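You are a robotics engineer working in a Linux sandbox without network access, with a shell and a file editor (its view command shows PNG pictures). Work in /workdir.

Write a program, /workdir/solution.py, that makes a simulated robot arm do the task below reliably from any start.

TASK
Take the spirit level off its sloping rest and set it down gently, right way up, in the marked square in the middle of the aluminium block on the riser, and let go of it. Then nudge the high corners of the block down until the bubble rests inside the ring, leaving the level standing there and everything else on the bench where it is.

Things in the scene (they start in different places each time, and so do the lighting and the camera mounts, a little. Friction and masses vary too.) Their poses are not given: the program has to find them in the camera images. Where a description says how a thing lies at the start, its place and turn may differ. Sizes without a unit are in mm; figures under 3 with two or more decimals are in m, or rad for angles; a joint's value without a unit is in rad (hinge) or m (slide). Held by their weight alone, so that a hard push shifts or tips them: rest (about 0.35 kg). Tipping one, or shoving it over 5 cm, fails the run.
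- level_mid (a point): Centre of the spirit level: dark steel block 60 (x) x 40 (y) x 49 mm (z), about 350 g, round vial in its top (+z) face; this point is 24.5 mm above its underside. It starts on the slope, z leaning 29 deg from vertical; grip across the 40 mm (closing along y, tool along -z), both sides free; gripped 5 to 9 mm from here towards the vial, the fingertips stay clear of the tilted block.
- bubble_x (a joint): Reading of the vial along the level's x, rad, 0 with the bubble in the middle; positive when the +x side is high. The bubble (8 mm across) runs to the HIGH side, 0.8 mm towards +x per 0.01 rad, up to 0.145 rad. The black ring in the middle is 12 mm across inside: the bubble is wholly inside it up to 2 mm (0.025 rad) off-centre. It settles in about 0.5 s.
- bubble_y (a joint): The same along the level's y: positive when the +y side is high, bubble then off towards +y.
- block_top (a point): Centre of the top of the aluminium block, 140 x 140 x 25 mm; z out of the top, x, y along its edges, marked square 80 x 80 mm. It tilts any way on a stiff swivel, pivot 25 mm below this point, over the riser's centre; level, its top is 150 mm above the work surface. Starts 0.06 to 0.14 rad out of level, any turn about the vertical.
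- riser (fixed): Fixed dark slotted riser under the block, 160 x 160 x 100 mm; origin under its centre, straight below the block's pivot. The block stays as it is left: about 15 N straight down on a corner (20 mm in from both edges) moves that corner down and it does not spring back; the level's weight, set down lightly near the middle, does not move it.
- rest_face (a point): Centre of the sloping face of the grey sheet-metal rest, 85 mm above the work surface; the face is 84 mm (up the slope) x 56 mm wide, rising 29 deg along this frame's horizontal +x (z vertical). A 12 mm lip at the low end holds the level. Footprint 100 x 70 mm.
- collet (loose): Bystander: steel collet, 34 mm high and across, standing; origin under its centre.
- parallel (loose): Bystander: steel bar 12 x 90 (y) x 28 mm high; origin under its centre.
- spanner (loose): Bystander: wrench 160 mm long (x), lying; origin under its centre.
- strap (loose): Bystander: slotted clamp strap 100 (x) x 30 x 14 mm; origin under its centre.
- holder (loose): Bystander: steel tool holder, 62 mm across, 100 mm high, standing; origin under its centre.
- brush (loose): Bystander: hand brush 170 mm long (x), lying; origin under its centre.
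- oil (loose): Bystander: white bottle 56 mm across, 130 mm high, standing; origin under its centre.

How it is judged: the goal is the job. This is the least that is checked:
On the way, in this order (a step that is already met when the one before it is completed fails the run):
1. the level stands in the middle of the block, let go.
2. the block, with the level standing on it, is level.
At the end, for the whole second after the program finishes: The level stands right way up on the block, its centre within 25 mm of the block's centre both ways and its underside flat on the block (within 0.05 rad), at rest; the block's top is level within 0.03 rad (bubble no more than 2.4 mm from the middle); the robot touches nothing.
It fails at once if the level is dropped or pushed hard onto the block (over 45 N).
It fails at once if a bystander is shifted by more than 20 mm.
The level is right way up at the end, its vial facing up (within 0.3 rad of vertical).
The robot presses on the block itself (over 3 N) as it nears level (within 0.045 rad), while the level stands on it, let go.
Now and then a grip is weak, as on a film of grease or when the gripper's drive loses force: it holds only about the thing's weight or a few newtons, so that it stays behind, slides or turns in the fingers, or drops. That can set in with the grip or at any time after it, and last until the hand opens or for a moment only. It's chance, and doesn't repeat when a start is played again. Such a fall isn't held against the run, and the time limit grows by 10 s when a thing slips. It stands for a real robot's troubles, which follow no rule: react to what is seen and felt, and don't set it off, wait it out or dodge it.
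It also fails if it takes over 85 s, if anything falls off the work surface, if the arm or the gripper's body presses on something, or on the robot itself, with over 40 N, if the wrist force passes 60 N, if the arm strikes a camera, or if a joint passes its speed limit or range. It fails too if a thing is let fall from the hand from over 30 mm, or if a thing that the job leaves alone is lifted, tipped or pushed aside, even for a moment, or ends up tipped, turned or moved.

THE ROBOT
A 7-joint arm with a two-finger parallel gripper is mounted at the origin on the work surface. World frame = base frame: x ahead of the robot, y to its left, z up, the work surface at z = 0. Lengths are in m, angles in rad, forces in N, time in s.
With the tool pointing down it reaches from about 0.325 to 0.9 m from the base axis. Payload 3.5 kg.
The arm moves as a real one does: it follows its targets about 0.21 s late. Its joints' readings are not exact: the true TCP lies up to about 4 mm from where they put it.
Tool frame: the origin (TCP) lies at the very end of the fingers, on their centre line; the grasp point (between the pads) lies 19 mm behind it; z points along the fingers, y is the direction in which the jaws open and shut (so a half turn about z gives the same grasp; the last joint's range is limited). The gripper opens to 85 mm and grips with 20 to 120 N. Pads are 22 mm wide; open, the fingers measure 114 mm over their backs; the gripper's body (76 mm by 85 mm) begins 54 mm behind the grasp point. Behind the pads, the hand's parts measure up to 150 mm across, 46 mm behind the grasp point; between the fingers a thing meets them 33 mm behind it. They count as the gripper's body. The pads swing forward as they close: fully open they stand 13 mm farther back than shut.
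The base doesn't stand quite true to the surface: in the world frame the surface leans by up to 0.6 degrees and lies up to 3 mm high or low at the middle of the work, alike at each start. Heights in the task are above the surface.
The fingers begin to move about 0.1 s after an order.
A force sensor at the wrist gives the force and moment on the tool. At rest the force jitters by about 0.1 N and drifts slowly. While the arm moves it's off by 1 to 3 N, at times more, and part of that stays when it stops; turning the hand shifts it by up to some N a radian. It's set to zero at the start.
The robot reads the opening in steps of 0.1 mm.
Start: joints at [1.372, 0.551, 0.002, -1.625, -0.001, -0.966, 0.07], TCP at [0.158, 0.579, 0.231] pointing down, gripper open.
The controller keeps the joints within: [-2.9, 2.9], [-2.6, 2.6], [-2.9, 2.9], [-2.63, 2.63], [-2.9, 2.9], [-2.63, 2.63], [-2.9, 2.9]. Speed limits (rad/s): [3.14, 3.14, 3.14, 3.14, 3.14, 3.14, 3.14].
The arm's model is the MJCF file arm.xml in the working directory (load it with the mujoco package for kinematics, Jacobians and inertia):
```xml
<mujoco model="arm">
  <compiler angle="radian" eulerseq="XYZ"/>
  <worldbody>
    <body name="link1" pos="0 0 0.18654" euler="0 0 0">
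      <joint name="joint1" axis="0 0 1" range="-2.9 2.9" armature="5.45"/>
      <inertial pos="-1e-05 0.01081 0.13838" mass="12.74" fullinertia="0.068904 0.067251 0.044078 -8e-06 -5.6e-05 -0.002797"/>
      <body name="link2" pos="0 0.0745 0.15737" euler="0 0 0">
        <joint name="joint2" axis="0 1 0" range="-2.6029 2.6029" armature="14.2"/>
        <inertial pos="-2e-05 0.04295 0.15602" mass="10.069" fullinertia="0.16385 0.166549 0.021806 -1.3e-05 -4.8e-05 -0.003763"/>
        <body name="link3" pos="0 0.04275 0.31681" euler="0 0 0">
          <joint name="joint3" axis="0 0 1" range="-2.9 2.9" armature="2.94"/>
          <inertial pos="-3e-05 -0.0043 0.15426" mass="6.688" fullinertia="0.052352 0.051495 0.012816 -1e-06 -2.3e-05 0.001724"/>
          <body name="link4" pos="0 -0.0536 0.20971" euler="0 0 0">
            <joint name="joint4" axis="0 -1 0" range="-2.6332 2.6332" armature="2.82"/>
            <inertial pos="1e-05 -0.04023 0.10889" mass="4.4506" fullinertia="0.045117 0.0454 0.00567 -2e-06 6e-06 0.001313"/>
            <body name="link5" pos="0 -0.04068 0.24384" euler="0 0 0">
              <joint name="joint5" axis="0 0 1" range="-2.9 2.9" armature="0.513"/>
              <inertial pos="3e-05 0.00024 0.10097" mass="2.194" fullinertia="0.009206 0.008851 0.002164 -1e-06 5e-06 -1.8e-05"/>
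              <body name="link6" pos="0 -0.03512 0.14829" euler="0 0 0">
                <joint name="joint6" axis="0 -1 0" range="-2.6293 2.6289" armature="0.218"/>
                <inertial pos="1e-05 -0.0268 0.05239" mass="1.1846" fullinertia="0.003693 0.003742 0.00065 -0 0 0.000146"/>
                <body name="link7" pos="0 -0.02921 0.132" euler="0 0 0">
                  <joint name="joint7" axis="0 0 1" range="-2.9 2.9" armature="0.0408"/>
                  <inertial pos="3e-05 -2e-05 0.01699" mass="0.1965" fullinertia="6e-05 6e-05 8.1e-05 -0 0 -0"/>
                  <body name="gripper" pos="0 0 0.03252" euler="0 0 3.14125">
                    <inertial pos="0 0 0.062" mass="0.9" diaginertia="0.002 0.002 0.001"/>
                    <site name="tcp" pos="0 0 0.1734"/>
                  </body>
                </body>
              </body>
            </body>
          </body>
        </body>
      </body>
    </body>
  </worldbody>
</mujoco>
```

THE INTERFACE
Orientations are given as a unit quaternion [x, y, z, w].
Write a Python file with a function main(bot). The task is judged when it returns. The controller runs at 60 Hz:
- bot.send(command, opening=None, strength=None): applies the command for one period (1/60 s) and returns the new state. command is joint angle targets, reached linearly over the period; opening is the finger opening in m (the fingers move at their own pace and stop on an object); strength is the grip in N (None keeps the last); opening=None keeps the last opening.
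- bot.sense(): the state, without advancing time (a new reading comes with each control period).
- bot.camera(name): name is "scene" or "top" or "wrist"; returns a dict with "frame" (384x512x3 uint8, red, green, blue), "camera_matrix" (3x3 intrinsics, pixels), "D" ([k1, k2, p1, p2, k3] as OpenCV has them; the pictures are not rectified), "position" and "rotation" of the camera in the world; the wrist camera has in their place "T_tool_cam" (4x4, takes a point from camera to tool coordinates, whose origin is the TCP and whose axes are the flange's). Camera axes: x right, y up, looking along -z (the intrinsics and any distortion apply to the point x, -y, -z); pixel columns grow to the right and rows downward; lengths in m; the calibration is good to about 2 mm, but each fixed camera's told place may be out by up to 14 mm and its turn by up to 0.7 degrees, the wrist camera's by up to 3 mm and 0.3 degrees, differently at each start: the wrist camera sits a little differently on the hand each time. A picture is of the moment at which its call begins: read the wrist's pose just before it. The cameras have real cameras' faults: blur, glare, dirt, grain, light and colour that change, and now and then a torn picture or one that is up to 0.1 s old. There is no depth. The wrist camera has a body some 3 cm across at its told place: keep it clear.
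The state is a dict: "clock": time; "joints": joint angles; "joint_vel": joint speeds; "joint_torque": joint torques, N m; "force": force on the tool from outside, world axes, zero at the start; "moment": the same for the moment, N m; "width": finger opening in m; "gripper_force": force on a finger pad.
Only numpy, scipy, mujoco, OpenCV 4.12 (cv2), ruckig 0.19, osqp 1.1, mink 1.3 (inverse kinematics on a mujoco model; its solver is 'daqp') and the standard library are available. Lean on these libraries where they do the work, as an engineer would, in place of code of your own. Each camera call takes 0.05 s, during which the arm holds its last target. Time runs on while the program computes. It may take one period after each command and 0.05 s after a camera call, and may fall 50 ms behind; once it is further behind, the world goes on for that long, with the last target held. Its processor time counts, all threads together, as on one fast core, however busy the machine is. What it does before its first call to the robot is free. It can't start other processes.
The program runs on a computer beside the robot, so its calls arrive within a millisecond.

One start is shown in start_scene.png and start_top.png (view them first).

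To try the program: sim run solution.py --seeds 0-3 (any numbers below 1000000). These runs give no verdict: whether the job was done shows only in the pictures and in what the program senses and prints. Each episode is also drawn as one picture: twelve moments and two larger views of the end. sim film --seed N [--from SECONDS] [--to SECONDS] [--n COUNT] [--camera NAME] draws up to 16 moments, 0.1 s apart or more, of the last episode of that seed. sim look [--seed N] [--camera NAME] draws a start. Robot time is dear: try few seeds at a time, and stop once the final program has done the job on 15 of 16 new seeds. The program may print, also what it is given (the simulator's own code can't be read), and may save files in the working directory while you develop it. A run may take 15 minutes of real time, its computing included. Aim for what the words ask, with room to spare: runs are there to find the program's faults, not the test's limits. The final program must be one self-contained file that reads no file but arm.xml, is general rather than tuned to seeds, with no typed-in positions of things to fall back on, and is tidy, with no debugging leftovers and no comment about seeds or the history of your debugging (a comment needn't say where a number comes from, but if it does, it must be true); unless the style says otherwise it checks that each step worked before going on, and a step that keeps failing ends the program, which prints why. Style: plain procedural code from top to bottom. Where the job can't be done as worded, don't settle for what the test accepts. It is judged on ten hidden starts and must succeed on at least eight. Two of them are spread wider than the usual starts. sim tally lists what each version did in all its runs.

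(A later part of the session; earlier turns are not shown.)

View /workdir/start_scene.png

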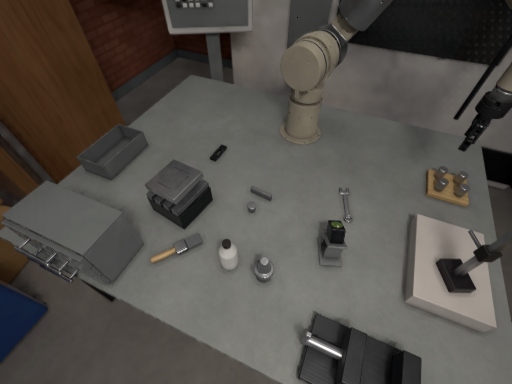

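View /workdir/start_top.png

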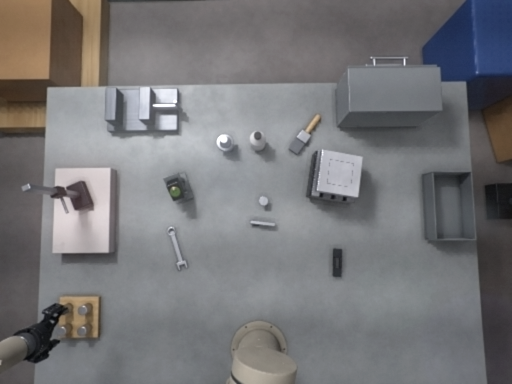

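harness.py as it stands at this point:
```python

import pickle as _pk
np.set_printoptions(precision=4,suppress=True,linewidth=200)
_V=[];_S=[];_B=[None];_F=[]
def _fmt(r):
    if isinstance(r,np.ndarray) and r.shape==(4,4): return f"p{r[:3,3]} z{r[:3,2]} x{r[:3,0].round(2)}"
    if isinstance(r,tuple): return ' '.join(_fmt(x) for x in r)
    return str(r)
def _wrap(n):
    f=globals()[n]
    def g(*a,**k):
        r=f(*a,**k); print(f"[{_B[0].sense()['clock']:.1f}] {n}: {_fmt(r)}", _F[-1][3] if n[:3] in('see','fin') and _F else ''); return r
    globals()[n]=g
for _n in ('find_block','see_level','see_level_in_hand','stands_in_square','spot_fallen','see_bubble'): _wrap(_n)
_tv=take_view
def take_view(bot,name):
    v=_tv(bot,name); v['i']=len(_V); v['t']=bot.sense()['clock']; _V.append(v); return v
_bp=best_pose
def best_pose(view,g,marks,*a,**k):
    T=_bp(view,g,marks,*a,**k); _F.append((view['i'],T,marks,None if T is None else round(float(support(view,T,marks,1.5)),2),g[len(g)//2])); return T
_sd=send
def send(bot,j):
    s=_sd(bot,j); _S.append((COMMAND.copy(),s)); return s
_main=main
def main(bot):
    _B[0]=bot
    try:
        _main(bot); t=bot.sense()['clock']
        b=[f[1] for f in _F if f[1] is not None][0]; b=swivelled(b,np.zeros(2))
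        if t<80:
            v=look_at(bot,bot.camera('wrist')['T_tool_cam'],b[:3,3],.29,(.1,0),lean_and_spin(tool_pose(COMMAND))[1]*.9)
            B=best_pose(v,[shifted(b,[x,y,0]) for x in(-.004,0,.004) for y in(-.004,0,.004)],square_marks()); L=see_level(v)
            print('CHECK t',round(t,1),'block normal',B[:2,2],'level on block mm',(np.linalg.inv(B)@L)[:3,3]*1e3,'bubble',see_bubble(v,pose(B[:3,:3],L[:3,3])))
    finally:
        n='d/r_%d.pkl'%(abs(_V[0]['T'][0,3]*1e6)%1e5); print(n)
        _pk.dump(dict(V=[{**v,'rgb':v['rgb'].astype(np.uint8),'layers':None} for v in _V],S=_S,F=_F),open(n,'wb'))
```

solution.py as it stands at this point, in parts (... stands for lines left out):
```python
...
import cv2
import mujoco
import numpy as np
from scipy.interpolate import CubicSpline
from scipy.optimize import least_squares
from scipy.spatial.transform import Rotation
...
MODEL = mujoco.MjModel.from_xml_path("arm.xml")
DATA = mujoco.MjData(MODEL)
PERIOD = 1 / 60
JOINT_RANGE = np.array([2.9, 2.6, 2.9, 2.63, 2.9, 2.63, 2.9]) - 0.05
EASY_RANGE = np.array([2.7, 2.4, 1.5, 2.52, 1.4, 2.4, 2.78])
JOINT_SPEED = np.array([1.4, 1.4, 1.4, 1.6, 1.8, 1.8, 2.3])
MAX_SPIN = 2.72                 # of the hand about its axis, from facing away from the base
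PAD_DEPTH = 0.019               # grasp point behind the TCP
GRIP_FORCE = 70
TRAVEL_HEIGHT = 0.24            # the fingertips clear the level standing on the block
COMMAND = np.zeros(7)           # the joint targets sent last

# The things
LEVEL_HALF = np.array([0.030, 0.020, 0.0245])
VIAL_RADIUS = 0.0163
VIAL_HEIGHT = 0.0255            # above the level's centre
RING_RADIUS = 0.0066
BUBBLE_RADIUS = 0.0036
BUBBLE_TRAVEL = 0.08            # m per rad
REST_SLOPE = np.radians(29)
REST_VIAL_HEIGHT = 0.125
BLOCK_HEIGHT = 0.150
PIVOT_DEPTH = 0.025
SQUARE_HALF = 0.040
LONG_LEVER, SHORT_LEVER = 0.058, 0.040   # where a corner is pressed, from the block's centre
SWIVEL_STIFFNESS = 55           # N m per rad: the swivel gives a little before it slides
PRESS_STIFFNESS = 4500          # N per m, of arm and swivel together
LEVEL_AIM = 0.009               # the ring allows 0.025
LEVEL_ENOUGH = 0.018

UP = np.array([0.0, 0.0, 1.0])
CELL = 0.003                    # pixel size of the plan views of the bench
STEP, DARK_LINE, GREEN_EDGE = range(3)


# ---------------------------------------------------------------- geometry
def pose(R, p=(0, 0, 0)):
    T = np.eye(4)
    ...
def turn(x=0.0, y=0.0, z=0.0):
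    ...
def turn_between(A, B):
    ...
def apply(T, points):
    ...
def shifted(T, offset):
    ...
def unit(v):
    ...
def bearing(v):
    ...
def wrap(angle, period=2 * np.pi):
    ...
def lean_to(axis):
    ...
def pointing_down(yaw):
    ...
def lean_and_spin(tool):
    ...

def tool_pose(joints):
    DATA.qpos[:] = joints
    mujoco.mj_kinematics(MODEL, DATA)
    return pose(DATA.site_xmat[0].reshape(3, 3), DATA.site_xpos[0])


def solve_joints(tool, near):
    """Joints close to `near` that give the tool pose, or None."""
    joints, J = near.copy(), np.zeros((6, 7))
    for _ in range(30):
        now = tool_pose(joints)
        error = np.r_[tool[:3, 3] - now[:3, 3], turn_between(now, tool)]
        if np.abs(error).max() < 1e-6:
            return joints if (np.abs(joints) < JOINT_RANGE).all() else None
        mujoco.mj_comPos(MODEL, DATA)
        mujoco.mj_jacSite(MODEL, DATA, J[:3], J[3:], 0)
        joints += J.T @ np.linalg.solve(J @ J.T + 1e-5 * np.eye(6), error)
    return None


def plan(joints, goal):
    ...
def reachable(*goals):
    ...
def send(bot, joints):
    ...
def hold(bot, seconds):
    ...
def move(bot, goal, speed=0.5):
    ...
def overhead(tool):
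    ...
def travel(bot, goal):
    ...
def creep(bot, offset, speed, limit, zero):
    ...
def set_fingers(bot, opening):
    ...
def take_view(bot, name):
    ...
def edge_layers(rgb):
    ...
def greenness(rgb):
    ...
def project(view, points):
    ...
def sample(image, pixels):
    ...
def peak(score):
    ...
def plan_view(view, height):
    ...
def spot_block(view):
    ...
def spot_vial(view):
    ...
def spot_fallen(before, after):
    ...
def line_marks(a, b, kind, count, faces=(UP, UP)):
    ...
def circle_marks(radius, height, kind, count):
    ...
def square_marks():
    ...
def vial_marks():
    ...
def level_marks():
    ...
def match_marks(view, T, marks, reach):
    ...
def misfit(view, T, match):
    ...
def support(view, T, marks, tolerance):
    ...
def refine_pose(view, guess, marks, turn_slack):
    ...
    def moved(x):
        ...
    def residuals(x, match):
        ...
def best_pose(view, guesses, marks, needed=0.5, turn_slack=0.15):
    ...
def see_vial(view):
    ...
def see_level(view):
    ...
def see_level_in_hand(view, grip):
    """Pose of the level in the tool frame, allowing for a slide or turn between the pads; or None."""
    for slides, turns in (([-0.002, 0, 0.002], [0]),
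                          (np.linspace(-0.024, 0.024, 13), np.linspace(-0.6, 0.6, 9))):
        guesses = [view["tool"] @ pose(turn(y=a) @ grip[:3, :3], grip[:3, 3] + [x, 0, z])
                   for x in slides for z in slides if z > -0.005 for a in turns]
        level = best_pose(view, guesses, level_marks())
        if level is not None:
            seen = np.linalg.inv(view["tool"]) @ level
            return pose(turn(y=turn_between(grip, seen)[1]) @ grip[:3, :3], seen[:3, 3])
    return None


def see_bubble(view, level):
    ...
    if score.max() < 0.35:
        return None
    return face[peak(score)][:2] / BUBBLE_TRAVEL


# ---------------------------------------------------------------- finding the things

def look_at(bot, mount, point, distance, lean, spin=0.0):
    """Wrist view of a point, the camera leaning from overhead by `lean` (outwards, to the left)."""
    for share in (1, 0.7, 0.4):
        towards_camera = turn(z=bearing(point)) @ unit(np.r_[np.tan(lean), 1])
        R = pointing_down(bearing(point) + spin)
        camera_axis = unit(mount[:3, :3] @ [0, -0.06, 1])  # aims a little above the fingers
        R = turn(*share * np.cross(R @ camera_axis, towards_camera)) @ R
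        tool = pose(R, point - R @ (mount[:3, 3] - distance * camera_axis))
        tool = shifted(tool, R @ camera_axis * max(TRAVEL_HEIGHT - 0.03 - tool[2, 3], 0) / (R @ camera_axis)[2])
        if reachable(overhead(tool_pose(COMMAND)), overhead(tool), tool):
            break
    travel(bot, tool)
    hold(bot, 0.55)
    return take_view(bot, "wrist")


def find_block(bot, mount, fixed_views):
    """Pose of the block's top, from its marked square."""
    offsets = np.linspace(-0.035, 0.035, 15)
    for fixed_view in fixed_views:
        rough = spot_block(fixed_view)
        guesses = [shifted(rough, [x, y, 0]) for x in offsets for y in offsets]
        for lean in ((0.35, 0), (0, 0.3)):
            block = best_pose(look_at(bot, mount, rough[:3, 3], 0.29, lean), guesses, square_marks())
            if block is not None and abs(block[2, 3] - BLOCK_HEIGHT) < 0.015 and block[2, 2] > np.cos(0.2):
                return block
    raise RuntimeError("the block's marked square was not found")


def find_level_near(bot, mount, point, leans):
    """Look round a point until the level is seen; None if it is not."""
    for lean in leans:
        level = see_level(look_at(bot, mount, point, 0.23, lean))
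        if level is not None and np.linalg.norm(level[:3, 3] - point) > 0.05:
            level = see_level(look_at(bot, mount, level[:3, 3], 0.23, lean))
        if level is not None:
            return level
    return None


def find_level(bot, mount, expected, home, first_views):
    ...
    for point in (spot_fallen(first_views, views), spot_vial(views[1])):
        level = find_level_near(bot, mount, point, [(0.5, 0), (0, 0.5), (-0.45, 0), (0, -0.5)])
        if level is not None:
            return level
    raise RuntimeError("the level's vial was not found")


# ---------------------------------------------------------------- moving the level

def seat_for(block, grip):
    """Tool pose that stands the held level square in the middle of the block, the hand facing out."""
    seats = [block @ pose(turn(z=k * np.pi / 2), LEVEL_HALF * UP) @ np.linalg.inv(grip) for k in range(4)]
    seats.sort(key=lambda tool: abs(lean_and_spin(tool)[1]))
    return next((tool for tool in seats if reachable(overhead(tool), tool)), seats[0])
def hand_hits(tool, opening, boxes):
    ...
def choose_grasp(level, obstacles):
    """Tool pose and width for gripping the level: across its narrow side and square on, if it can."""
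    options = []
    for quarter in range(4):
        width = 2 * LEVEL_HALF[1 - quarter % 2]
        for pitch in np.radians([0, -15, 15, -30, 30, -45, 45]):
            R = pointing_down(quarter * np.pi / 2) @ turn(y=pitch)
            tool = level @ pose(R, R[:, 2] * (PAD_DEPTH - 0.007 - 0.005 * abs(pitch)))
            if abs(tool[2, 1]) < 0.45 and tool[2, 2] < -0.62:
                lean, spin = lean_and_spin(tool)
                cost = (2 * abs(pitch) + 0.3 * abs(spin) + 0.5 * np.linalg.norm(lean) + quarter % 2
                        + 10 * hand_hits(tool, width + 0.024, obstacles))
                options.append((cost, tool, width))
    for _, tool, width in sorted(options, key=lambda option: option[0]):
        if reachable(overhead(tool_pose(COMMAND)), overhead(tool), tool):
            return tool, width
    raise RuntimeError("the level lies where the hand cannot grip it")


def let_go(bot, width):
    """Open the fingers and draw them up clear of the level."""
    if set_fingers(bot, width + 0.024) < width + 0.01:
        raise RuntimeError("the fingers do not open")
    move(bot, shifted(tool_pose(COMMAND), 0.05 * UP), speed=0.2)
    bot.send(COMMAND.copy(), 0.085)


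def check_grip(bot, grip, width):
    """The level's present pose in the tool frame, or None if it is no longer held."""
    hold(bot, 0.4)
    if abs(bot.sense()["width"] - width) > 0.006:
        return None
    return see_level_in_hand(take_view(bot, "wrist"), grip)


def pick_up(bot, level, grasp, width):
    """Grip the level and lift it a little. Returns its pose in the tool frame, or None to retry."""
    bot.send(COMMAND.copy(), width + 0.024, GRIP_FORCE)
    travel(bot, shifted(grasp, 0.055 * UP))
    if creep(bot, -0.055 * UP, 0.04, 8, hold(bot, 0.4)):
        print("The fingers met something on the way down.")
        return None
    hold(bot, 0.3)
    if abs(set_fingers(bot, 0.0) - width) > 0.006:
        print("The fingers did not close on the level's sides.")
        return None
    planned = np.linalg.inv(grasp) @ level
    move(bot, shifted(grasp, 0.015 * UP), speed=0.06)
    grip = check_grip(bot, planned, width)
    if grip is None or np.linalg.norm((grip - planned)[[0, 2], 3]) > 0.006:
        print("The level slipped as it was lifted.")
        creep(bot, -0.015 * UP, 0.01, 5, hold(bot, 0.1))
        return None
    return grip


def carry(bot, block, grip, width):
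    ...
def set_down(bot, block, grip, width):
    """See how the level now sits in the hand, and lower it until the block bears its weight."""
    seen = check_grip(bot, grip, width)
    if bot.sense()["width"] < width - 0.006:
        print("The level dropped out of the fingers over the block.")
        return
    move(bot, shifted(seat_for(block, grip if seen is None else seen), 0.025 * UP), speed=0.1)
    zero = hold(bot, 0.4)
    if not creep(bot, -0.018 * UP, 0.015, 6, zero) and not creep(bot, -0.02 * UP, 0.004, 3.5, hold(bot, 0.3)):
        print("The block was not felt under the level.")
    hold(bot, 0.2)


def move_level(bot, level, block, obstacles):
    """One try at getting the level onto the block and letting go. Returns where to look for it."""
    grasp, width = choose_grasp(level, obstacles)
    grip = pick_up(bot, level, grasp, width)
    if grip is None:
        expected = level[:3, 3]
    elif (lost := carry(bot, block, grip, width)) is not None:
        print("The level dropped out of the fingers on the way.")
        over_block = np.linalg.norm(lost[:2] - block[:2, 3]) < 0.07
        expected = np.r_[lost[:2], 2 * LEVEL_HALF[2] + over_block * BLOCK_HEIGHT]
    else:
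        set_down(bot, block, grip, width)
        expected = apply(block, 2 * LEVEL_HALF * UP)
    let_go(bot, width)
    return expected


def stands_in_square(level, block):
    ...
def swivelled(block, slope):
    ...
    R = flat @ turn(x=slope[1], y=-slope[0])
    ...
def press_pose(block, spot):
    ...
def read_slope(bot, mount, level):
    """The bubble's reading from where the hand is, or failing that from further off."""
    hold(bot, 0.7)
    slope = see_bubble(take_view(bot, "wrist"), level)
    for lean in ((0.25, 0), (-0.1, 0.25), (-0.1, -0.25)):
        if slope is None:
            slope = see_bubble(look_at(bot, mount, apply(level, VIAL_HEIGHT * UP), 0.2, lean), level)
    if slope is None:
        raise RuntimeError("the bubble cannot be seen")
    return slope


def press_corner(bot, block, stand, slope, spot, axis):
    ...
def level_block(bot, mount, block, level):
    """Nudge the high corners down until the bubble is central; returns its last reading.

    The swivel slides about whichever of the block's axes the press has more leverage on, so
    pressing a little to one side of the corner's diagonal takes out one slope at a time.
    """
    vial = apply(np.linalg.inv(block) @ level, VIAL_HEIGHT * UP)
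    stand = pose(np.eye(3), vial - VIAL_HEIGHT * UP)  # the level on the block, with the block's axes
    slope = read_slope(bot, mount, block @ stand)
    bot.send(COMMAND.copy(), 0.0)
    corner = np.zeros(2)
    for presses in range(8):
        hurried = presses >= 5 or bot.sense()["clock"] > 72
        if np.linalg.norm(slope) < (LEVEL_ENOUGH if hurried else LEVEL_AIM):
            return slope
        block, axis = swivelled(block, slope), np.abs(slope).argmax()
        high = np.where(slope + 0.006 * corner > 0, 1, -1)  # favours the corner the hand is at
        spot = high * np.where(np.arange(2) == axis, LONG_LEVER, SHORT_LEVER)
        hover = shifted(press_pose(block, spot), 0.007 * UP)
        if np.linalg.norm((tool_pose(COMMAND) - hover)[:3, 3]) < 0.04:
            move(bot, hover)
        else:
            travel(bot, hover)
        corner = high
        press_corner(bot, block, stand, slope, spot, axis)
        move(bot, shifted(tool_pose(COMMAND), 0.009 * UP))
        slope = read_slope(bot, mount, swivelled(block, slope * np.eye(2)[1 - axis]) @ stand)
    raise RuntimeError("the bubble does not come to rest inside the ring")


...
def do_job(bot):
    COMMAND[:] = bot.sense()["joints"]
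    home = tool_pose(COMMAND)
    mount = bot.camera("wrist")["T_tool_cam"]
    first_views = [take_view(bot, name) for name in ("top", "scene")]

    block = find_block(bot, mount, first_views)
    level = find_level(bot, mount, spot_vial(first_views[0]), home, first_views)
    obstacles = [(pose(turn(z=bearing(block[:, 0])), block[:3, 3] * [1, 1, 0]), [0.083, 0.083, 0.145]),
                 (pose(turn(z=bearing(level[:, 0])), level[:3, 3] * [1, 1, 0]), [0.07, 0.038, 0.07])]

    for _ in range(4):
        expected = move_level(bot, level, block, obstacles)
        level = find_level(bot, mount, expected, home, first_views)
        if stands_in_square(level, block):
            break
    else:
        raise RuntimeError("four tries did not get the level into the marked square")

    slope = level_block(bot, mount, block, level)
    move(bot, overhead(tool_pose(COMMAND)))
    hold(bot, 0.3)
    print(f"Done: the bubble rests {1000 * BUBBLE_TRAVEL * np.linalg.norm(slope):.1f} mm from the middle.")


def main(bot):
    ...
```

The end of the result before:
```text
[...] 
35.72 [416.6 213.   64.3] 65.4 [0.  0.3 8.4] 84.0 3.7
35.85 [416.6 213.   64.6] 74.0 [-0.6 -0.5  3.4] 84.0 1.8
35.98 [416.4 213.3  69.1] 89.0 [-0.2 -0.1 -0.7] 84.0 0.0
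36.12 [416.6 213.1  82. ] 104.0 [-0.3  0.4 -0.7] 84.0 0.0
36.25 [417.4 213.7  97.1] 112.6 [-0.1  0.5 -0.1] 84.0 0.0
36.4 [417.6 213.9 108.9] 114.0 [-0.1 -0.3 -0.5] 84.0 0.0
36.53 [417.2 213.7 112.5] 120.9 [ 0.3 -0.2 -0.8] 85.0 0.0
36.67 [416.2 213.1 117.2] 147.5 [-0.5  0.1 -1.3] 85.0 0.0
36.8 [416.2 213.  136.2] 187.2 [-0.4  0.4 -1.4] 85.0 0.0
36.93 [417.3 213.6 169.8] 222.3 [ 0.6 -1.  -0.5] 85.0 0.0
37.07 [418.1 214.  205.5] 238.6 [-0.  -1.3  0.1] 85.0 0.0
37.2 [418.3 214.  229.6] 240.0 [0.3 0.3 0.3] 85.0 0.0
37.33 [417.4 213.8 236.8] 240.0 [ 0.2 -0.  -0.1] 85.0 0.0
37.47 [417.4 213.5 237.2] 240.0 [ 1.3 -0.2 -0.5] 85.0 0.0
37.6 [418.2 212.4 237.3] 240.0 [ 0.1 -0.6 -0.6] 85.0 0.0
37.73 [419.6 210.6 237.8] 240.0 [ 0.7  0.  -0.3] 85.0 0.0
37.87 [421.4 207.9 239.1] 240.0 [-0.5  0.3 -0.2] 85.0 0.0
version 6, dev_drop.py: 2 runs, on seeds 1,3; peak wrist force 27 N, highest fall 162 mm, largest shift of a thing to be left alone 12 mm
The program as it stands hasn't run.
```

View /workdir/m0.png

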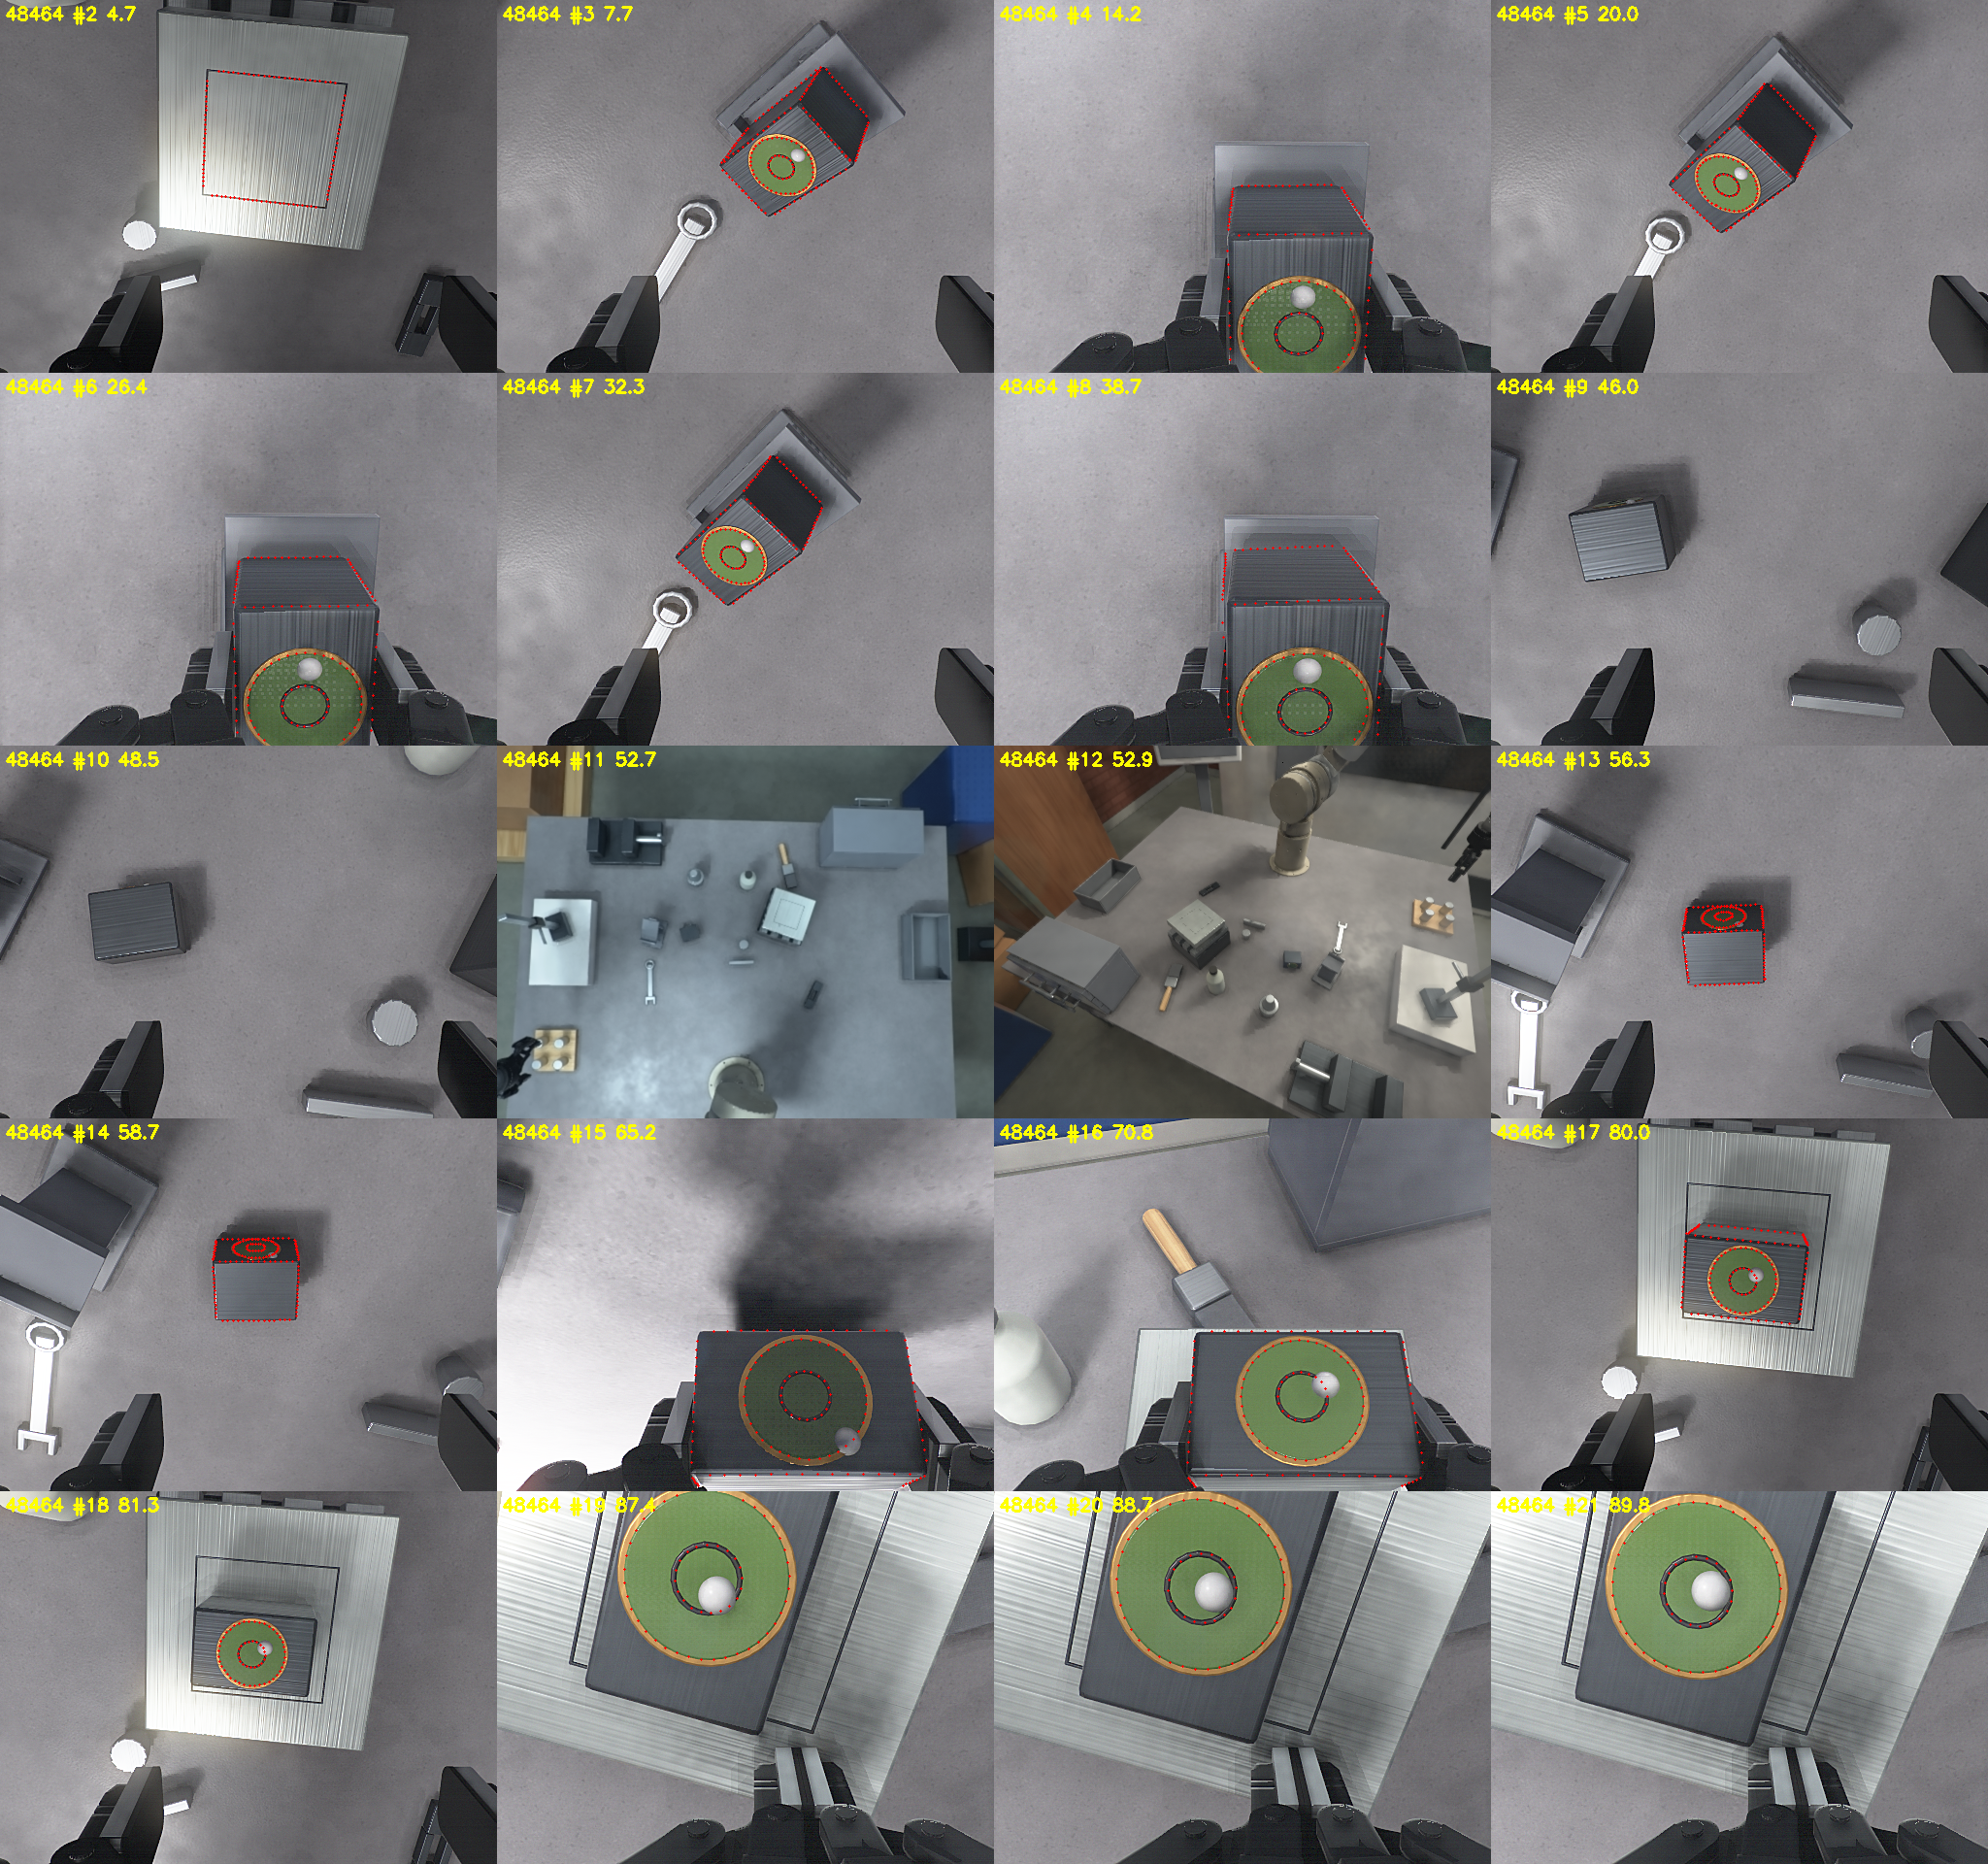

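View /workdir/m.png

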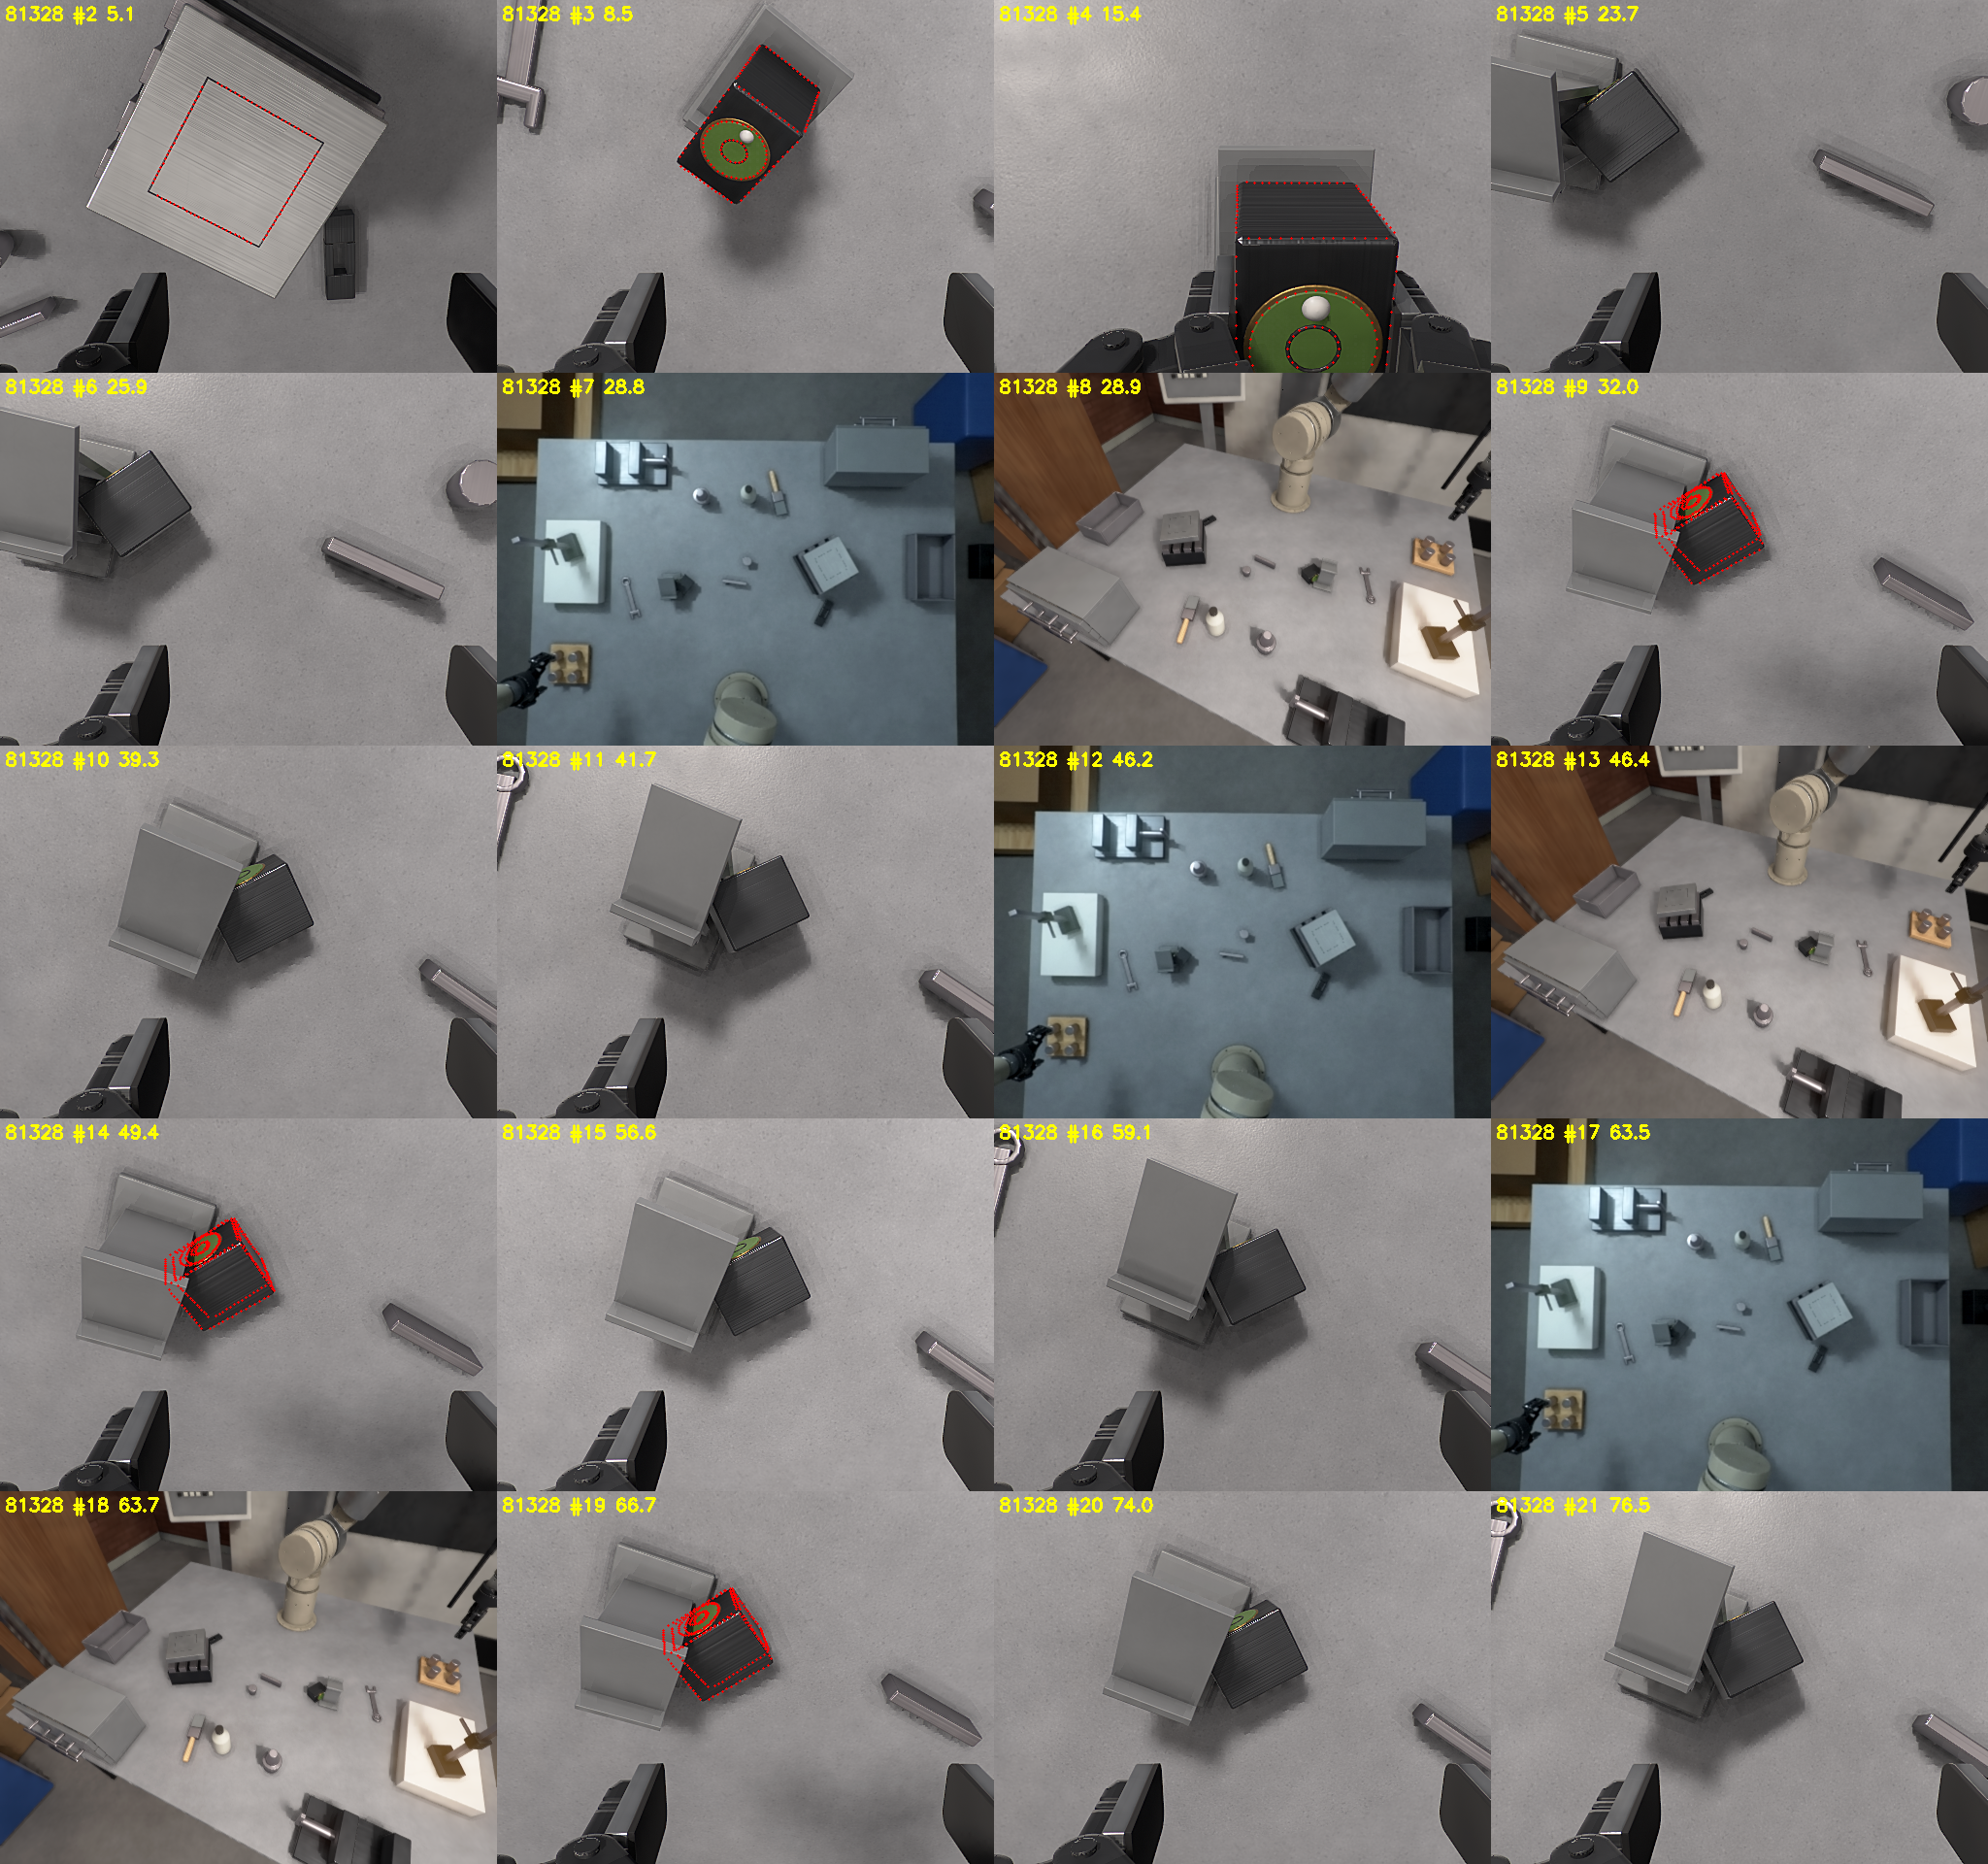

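```bash
cd /workdir; grep -m2 see_bubble out.txt; python - <<'E'
s=open('solution.py').read()
def rep(a,b):
    global s
    assert s.count(a)==1,a
    s=s.replace(a,b)
def between(a,b,new):
    global s
    i=s.index(a);j=s.index(b,i);s=s[:i]+new+s[j:]
between('def check_grip','def carry','''def near(A, B):
    return np.linalg.norm((A - B)[:3, 3]) < 0.008 and np.linalg.norm(turn_between(A, B)) < 0.15


def pick_up(bot, level, grasp, width):
    """Grip the level and lift it a little. Returns its pose in the tool frame, or None to look again."""
    planned = np.linalg.inv(grasp) @ level
    bot.send(COMMAND.copy(), width + FINGER_ROOM, GRIP_FORCE)
    travel(bot, shifted(grasp, 0.055 * UP))
    for _ in range(3):
        if creep(bot, (grasp - tool_pose(COMMAND))[:3, 3], 0.04, 8, hold(bot, 0.4)):
            print("The fingers met something on the way down.")
            return None
        empty = hold(bot, 0.35)
        if abs(set_fingers(bot, 0.0) - width) > 0.006:
            print("The fingers did not close on the level's sides.")
            return None
        move(bot, shifted(grasp, 0.015 * UP), speed=0.06)
        loaded = hold(bot, 0.4)
        grip = see_level_in_hand(take_view(bot, "wrist"), planned)
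        if grip is None and (empty - loaded)[2] > 2.5:  # not made out, but its weight is felt
            grip = planned
        if grip is not None and near(grip, planned) and bot.sense()["gripper_force"] > GRIP_FORCE / 2:
            return grip

        print("The grip is weak or the level slipped: putting it back to grip again.")
        creep(bot, -0.014 * UP, 0.012, 5, loaded)
        hold(bot, 0.15)
        set_fingers(bot, width + FINGER_ROOM)
        view = take_view(bot, "wrist")
        seen = see_level_in_hand(view, np.linalg.inv(view["tool"]) @ level)
        if seen is None or not near(view["tool"] @ seen, level):
            return None
    return None


''')
rep("    seen = check_grip(bot, grip, width)\n",'    hold(bot, 0.4)\n    seen = see_level_in_hand(take_view(bot, "wrist"), grip)\n')
s=s.replace("width + 0.024","width + FINGER_ROOM")
rep("GRIP_FORCE = 70\n","GRIP_FORCE = 70\nFINGER_ROOM = 0.024             # the fingers open this much wider than the level\n")
between("    for slides, turns in ((","        guesses = [view",'''    unmoved = [-0.002, 0, 0.002], [0], 0.6
    slipped = np.linspace(-0.024, 0.024, 13), np.linspace(-0.6, 0.6, 9), 0.5
    for slides, turns, needed in (unmoved, slipped):
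''')
rep("best_pose(view, guesses, level_marks())","best_pose(view, guesses, level_marks(), needed)")
between("def find_level_near","# ---------------------------------------------------------------- moving the level",'''def find_level_near(bot, mount, point):
    """Look at a point from all round until the level is seen; None if it is not."""
    first = (0.5, 0) if point[2] < FALLEN_BELOW else (0.2, 0)
    for lean in (first, (0, 0.5), (-0.45, 0), (0, -0.5)):
        level = see_level(look_at(bot, mount, point, 0.23, lean))
        if level is not None and np.linalg.norm(level[:3, 3] - point) > 0.08:
            level = see_level(look_at(bot, mount, level[:3, 3], 0.23, lean))
        if level is not None:
            return level
    return None


def find_level(bot, mount, expected, home, first_views):
    """Pose of the level: where it is expected, or else wherever the fixed cameras show it."""
    level = find_level_near(bot, mount, expected)
    if level is not None:
        return level
    travel(bot, overhead(home))
    hold(bot, 0.3)
    views = [take_view(bot, name) for name in ("top", "scene")]
    for point in (spot_fallen(first_views, views), spot_vial(views[1])):
        level = find_level_near(bot, mount, point)
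        if level is not None:
            return level
    raise RuntimeError("the level's vial was not found")


''')
between("def look_at","def find_block",'''def look_at(bot, mount, point, distance, lean):
    """Wrist view of a point, the camera leaning from overhead by `lean` (outwards, to the left).

    It leans less if it must, and looks from where it is if the point is out of reach.
    """
    towards_camera = turn(z=bearing(point)) @ unit(np.r_[np.tan(lean), 1])
    backwards = unit(mount[:3, :3] @ [0, -0.06, 1])  # aims a little away from the fingers
    down = pointing_down(bearing(point))
    for share in (1, 0.7, 0.4, 0):
        R = turn(*share * np.cross(down @ backwards, towards_camera)) @ down
        tool, back = pose(R, point - R @ (mount[:3, 3] - distance * backwards)), R @ backwards
        tool = shifted(tool, back * max(TRAVEL_HEIGHT - 0.03 - tool[2, 3], 0) / back[2])
        if reachable(overhead(tool_pose(COMMAND)), overhead(tool), tool):
            travel(bot, tool)
            break
    hold(bot, 0.55)
    return take_view(bot, "wrist")


''')
between("            if abs(tool[2, 1]) < 0.45","    for _, tool, width in sorted",'''            cramped = hand_hits(tool, width + FINGER_ROOM, obstacles)
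            if abs(tool[2, 1]) > 0.45 or tool[2, 2] > -0.62 or (cramped and level[2, 3] < FALLEN_BELOW):
                continue
            lean, spin = lean_and_spin(tool)
            cost = 2 * abs(pitch) + 0.3 * abs(spin) + 0.5 * np.linalg.norm(lean) + quarter % 2 + 10 * cramped
            options.append((cost, tool, width))
''')
rep("BLOCK_HEIGHT = 0.150\n","FALLEN_BELOW = 0.07             # a level lower than this lies on the bench\nBLOCK_HEIGHT = 0.150\n")
rep("for presses in range(8):","for presses in range(MAX_PRESSES + 1):")
rep("            return slope\n        block, axis","            return slope\n        if presses == MAX_PRESSES:\n            break\n        block, axis")
rep("LEVEL_ENOUGH = 0.018\n","LEVEL_ENOUGH = 0.018            # accepted when time or presses run short\nMAX_PRESSES = 8\n")
rep('def solve_joints(tool, near):\n    """Joints close to `near` that give the tool pose, or None."""\n    joints, J = near.copy()','def solve_joints(tool, start):\n    """Joints close to `start` that give the tool pose, or None."""\n    joints, J = start.copy()')
between("    obstacles = [(pose","    for _ in range(4):",'''    riser = pose(turn(z=bearing(block[:, 0])), block[:3, 3] * [1, 1, 0]), [0.083, 0.083, 0.145]
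    uphill = turn(z=bearing(-level[:, 2]))
    rest = pose(uphill, level[:3, 3] * [1, 1, 0] + 0.018 * uphill[:, 0]), [0.053, 0.038, 0.07]

''')
rep("move_level(bot, level, block, obstacles)\n        level","move_level(bot, level, block, [riser, rest])\n        level")
open('solution.py','w').write(s)
h=open('harness.py').read().replace(",lean_and_spin(tool_pose(COMMAND))[1]*.9","").replace("(.1,0)","(0,0)")
open('harness.py','w').write(h)
E
cat > inject2.py <<'E'

_sf=set_fingers;_N=[0]
def set_fingers(bot,o):
    if o==0 and _N[0]==0: _N[0]=1; o=.0408
    return _sf(bot,o)
E
python t6.py 5; (cat solution.py harness.py inject.py inject2.py; echo DELAY=2.6) > dev_drop.py; sim run dev_drop.py --seeds 3,5,7 > out.txt; grep -v see_bubble out.txt; sim tally | tail -2
```

```text
    [81.4] see_bubble: [-0.0775 -0.0463] 0.9
    [87.5] see_bubble: [-0.0313 -0.0263] 0.87
[1.4  0.97 1.3  1.29 1.42 1.65 2.3 ] [1.59 1.3  0.91 2.49 1.06 2.11 2.8 ] Counter({(np.float64(0.04), 0): 96, (np.float64(0.04), 15): 3, (np.float64(0.04), 30): 1})
seed 3: stopped at 71.71 s: the program stopped with an error, or used up its computing time (71.71 s, 1.26 s of it while the program computed)
  peaks (forces smoothed over 0.04 s; joint_speed as a share of its limit): {'wrist_N': 6.56, 'joint_speed': 0.54}
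  printed:
    Traceback (most recent call last):
      File "/workdir/dev_drop.py", line 823, in main
    ValueError: matmul: Input operand 1 does not have enough dimensions (has 0, gufunc core with signature (n?,k),(k,m?)->(n?,m?) requires 1)
    [5.2] find_block: p[ 0.5053 -0.2916  0.1485] z[ 0.0566 -0.0754  0.9955] x[ 0.87  0.49 -0.01] 0.97
    [8.9] see_level: p[0.3947 0.2597 0.1055] z[-0.4661  0.0289  0.8843] x[ 0.88 -0.05  0.47] 0.91
    [15.4] see_level_in_hand: p[-0.0065 -0.0002 -0.0002] z[ 0.0012 -0.     -1.    ] x[1. 0. 0.] 0.84
    The grip is weak or the level slipped: putting it back to grip again.
    [17.4] see_level_in_hand: p[ 0.      0.0002 -0.0125] z[ 0.0006 -0.0009 -1.    ] x[1. 0. 0.] 0.82
    [20.0] see_level_in_hand: p[ 0.0001 -0.0004 -0.0128] z[ 0.0005 -0.     -1.    ] x[1. 0. 0.] 0.8
    lost [ 0.455  -0.0204  0.2113]
    The level dropped out of the fingers on the way.
    [27.9] see_level: None 0.8
    [30.8] see_level: None 0.8
    [33.8] see_level: None 0.8
    [36.7] see_level: None 0.8
    [41.7] spot_fallen: [0.548 0.073 0.035] 
    [45.4] see_level: None 0.8
    [48.2] see_level: None 0.8
    [52.6] see_level: None 0.8
    [57.6] see_level: None 0.8
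    [60.5] see_level: None 0.8
    [62.8] see_level: None 0.8
    [65.7] see_level: None 0.8
    [69.0] see_level: None 0.8
    Stopped: the level's vial was not found.
    [71.7] see_level: None 0.98
    d/r_81328.pkl
seed 5: stopped at 59.26 s: the program stopped with an error, or used up its computing time (59.26 s, 1.81 s of it while the program computed)
  peaks (forces smoothed over 0.04 s; joint_speed as a share of its limit): {'wrist_N': 5.46, 'joint_speed': 0.64}
  printed:
    Traceback (most recent call last):
      File "/workdir/dev_drop.py", line 823, in main
    ValueError: matmul: Input operand 1 does not have enough dimensions (has 0, gufunc core with signature (n?,k),(k,m?)->(n?,m?) requires 1)
    [5.2] find_block: p[ 0.5881 -0.2455  0.1456] z[-0.0584 -0.1001  0.9933] x[0.97 0.21 0.08] 0.98
    [8.6] see_level: p[0.5466 0.2411 0.1025] z[-0.4225  0.2097  0.8818] x[ 0.78 -0.42  0.47] 0.91
    [14.7] see_level_in_hand: p[-0.0055  0.0009  0.0004] z[-0.  0. -1.] x[ 1. -0. -0.] 0.79
    The grip is weak or the level slipped: putting it back to grip again.
    [16.7] see_level_in_hand: p[ 0.001   0.0006 -0.0118] z[-0.0006 -0.0001 -1.    ] x[ 1. -0. -0.] 0.8
    [19.3] see_level_in_hand: p[ 0.0007  0.0007 -0.0116] z[ 0.0118  0.     -0.9999] x[ 1.   -0.    0.01] 0.71
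    lost [ 0.5794 -0.136   0.21  ]
    The level dropped out of the fingers on the way.
    [26.3] see_level: None 0.71
    [29.1] see_level: None 0.71
    [32.9] see_level: None 0.71
    [44.0] see_level: None 0.71
    [48.7] spot_fallen: [ 0.692 -0.125  0.035] 
    [56.0] see_level: p[ 0.6872 -0.1181  0.0202] z[ 0.9972 -0.0742  0.0028] x[-0.   -0.01  1.  ] 0.82
    [56.0] stands_in_square: False 
    Stopped: the level lies where the hand cannot grip it.
    [59.3] see_level: None 0.98
    d/r_56499.pkl
seed 7: stopped at 71.58 s: the program stopped with an error, or used up its computing time (71.58 s, 1.31 s of it while the program computed)
  peaks (forces smoothed over 0.04 s; joint_speed as a share of its limit): {'wrist_N': 5.44, 'joint_speed': 0.46}
  printed:
    Traceback (most recent call last):
      File "/workdir/dev_drop.py", line 823, in main
    ValueError: matmul: Input operand 1 does not have enough dimensions (has 0, gufunc core with signature (n?,k),(k,m?)->(n?,m?) requires 1)
    [5.1] find_block: p[ 0.6096 -0.1927  0.1482] z[-0.0646  0.0134  0.9978] x[ 0.16  0.99 -0.  ] 0.97
    [8.4] see_level: p[0.4299 0.2471 0.1043] z[-0.4519 -0.1387  0.8812] x[0.85 0.25 0.47] 0.9
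    [14.8] see_level_in_hand: p[-0.0058 -0.0015 -0.0012] z[ 0.0062 -0.     -1.    ] x[1.   0.   0.01] 0.75
    The grip is weak or the level slipped: putting it back to grip again.
    [16.8] see_level_in_hand: p[ 0.0005 -0.0015 -0.0131] z[ 0.0057 -0.0001 -1.    ] x[1.   0.   0.01] 0.76
    [19.4] see_level_in_hand: p[ 0.001  -0.0015 -0.014 ] z[ 0.0089 -0.     -1.    ] x[1.   0.   0.01] 0.68
    lost [ 0.5479 -0.0388  0.2089]
    The level dropped out of the fingers on the way.
    [26.5] see_level: None 0.68
    [29.4] see_level: None 0.68
    [33.7] see_level: None 0.68
    [38.7] see_level: None 0.68
    [43.5] spot_fallen: [ 0.47  -0.032  0.035] 
    [47.4] see_level: None 0.68
    [50.3] see_level: None 0.68
    [53.4] see_level: None 0.68
    [56.4] see_level: None 0.68
    [61.4] see_level: None 0.68
    [63.7] see_level: None 0.68
    [66.4] see_level: None 0.68
    [69.2] see_level: None 0.68
    Stopped: the level's vial was not found.
    [71.6] see_level: None 0.98
    d/r_31330.pkl
seed 3 drawn, picture: /workdir/pics/film_23_3.png
seed 5 drawn, picture: /workdir/pics/film_23_5.png
seed 7 drawn, picture: /workdir/pics/film_23_7.png
3 run
version 7, dev_drop.py: 3 runs, on seeds 3,5,7; peak wrist force 7 N, highest fall 151 mm, largest shift of a thing to be left alone 50 mm
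The program as it stands hasn't run.
```

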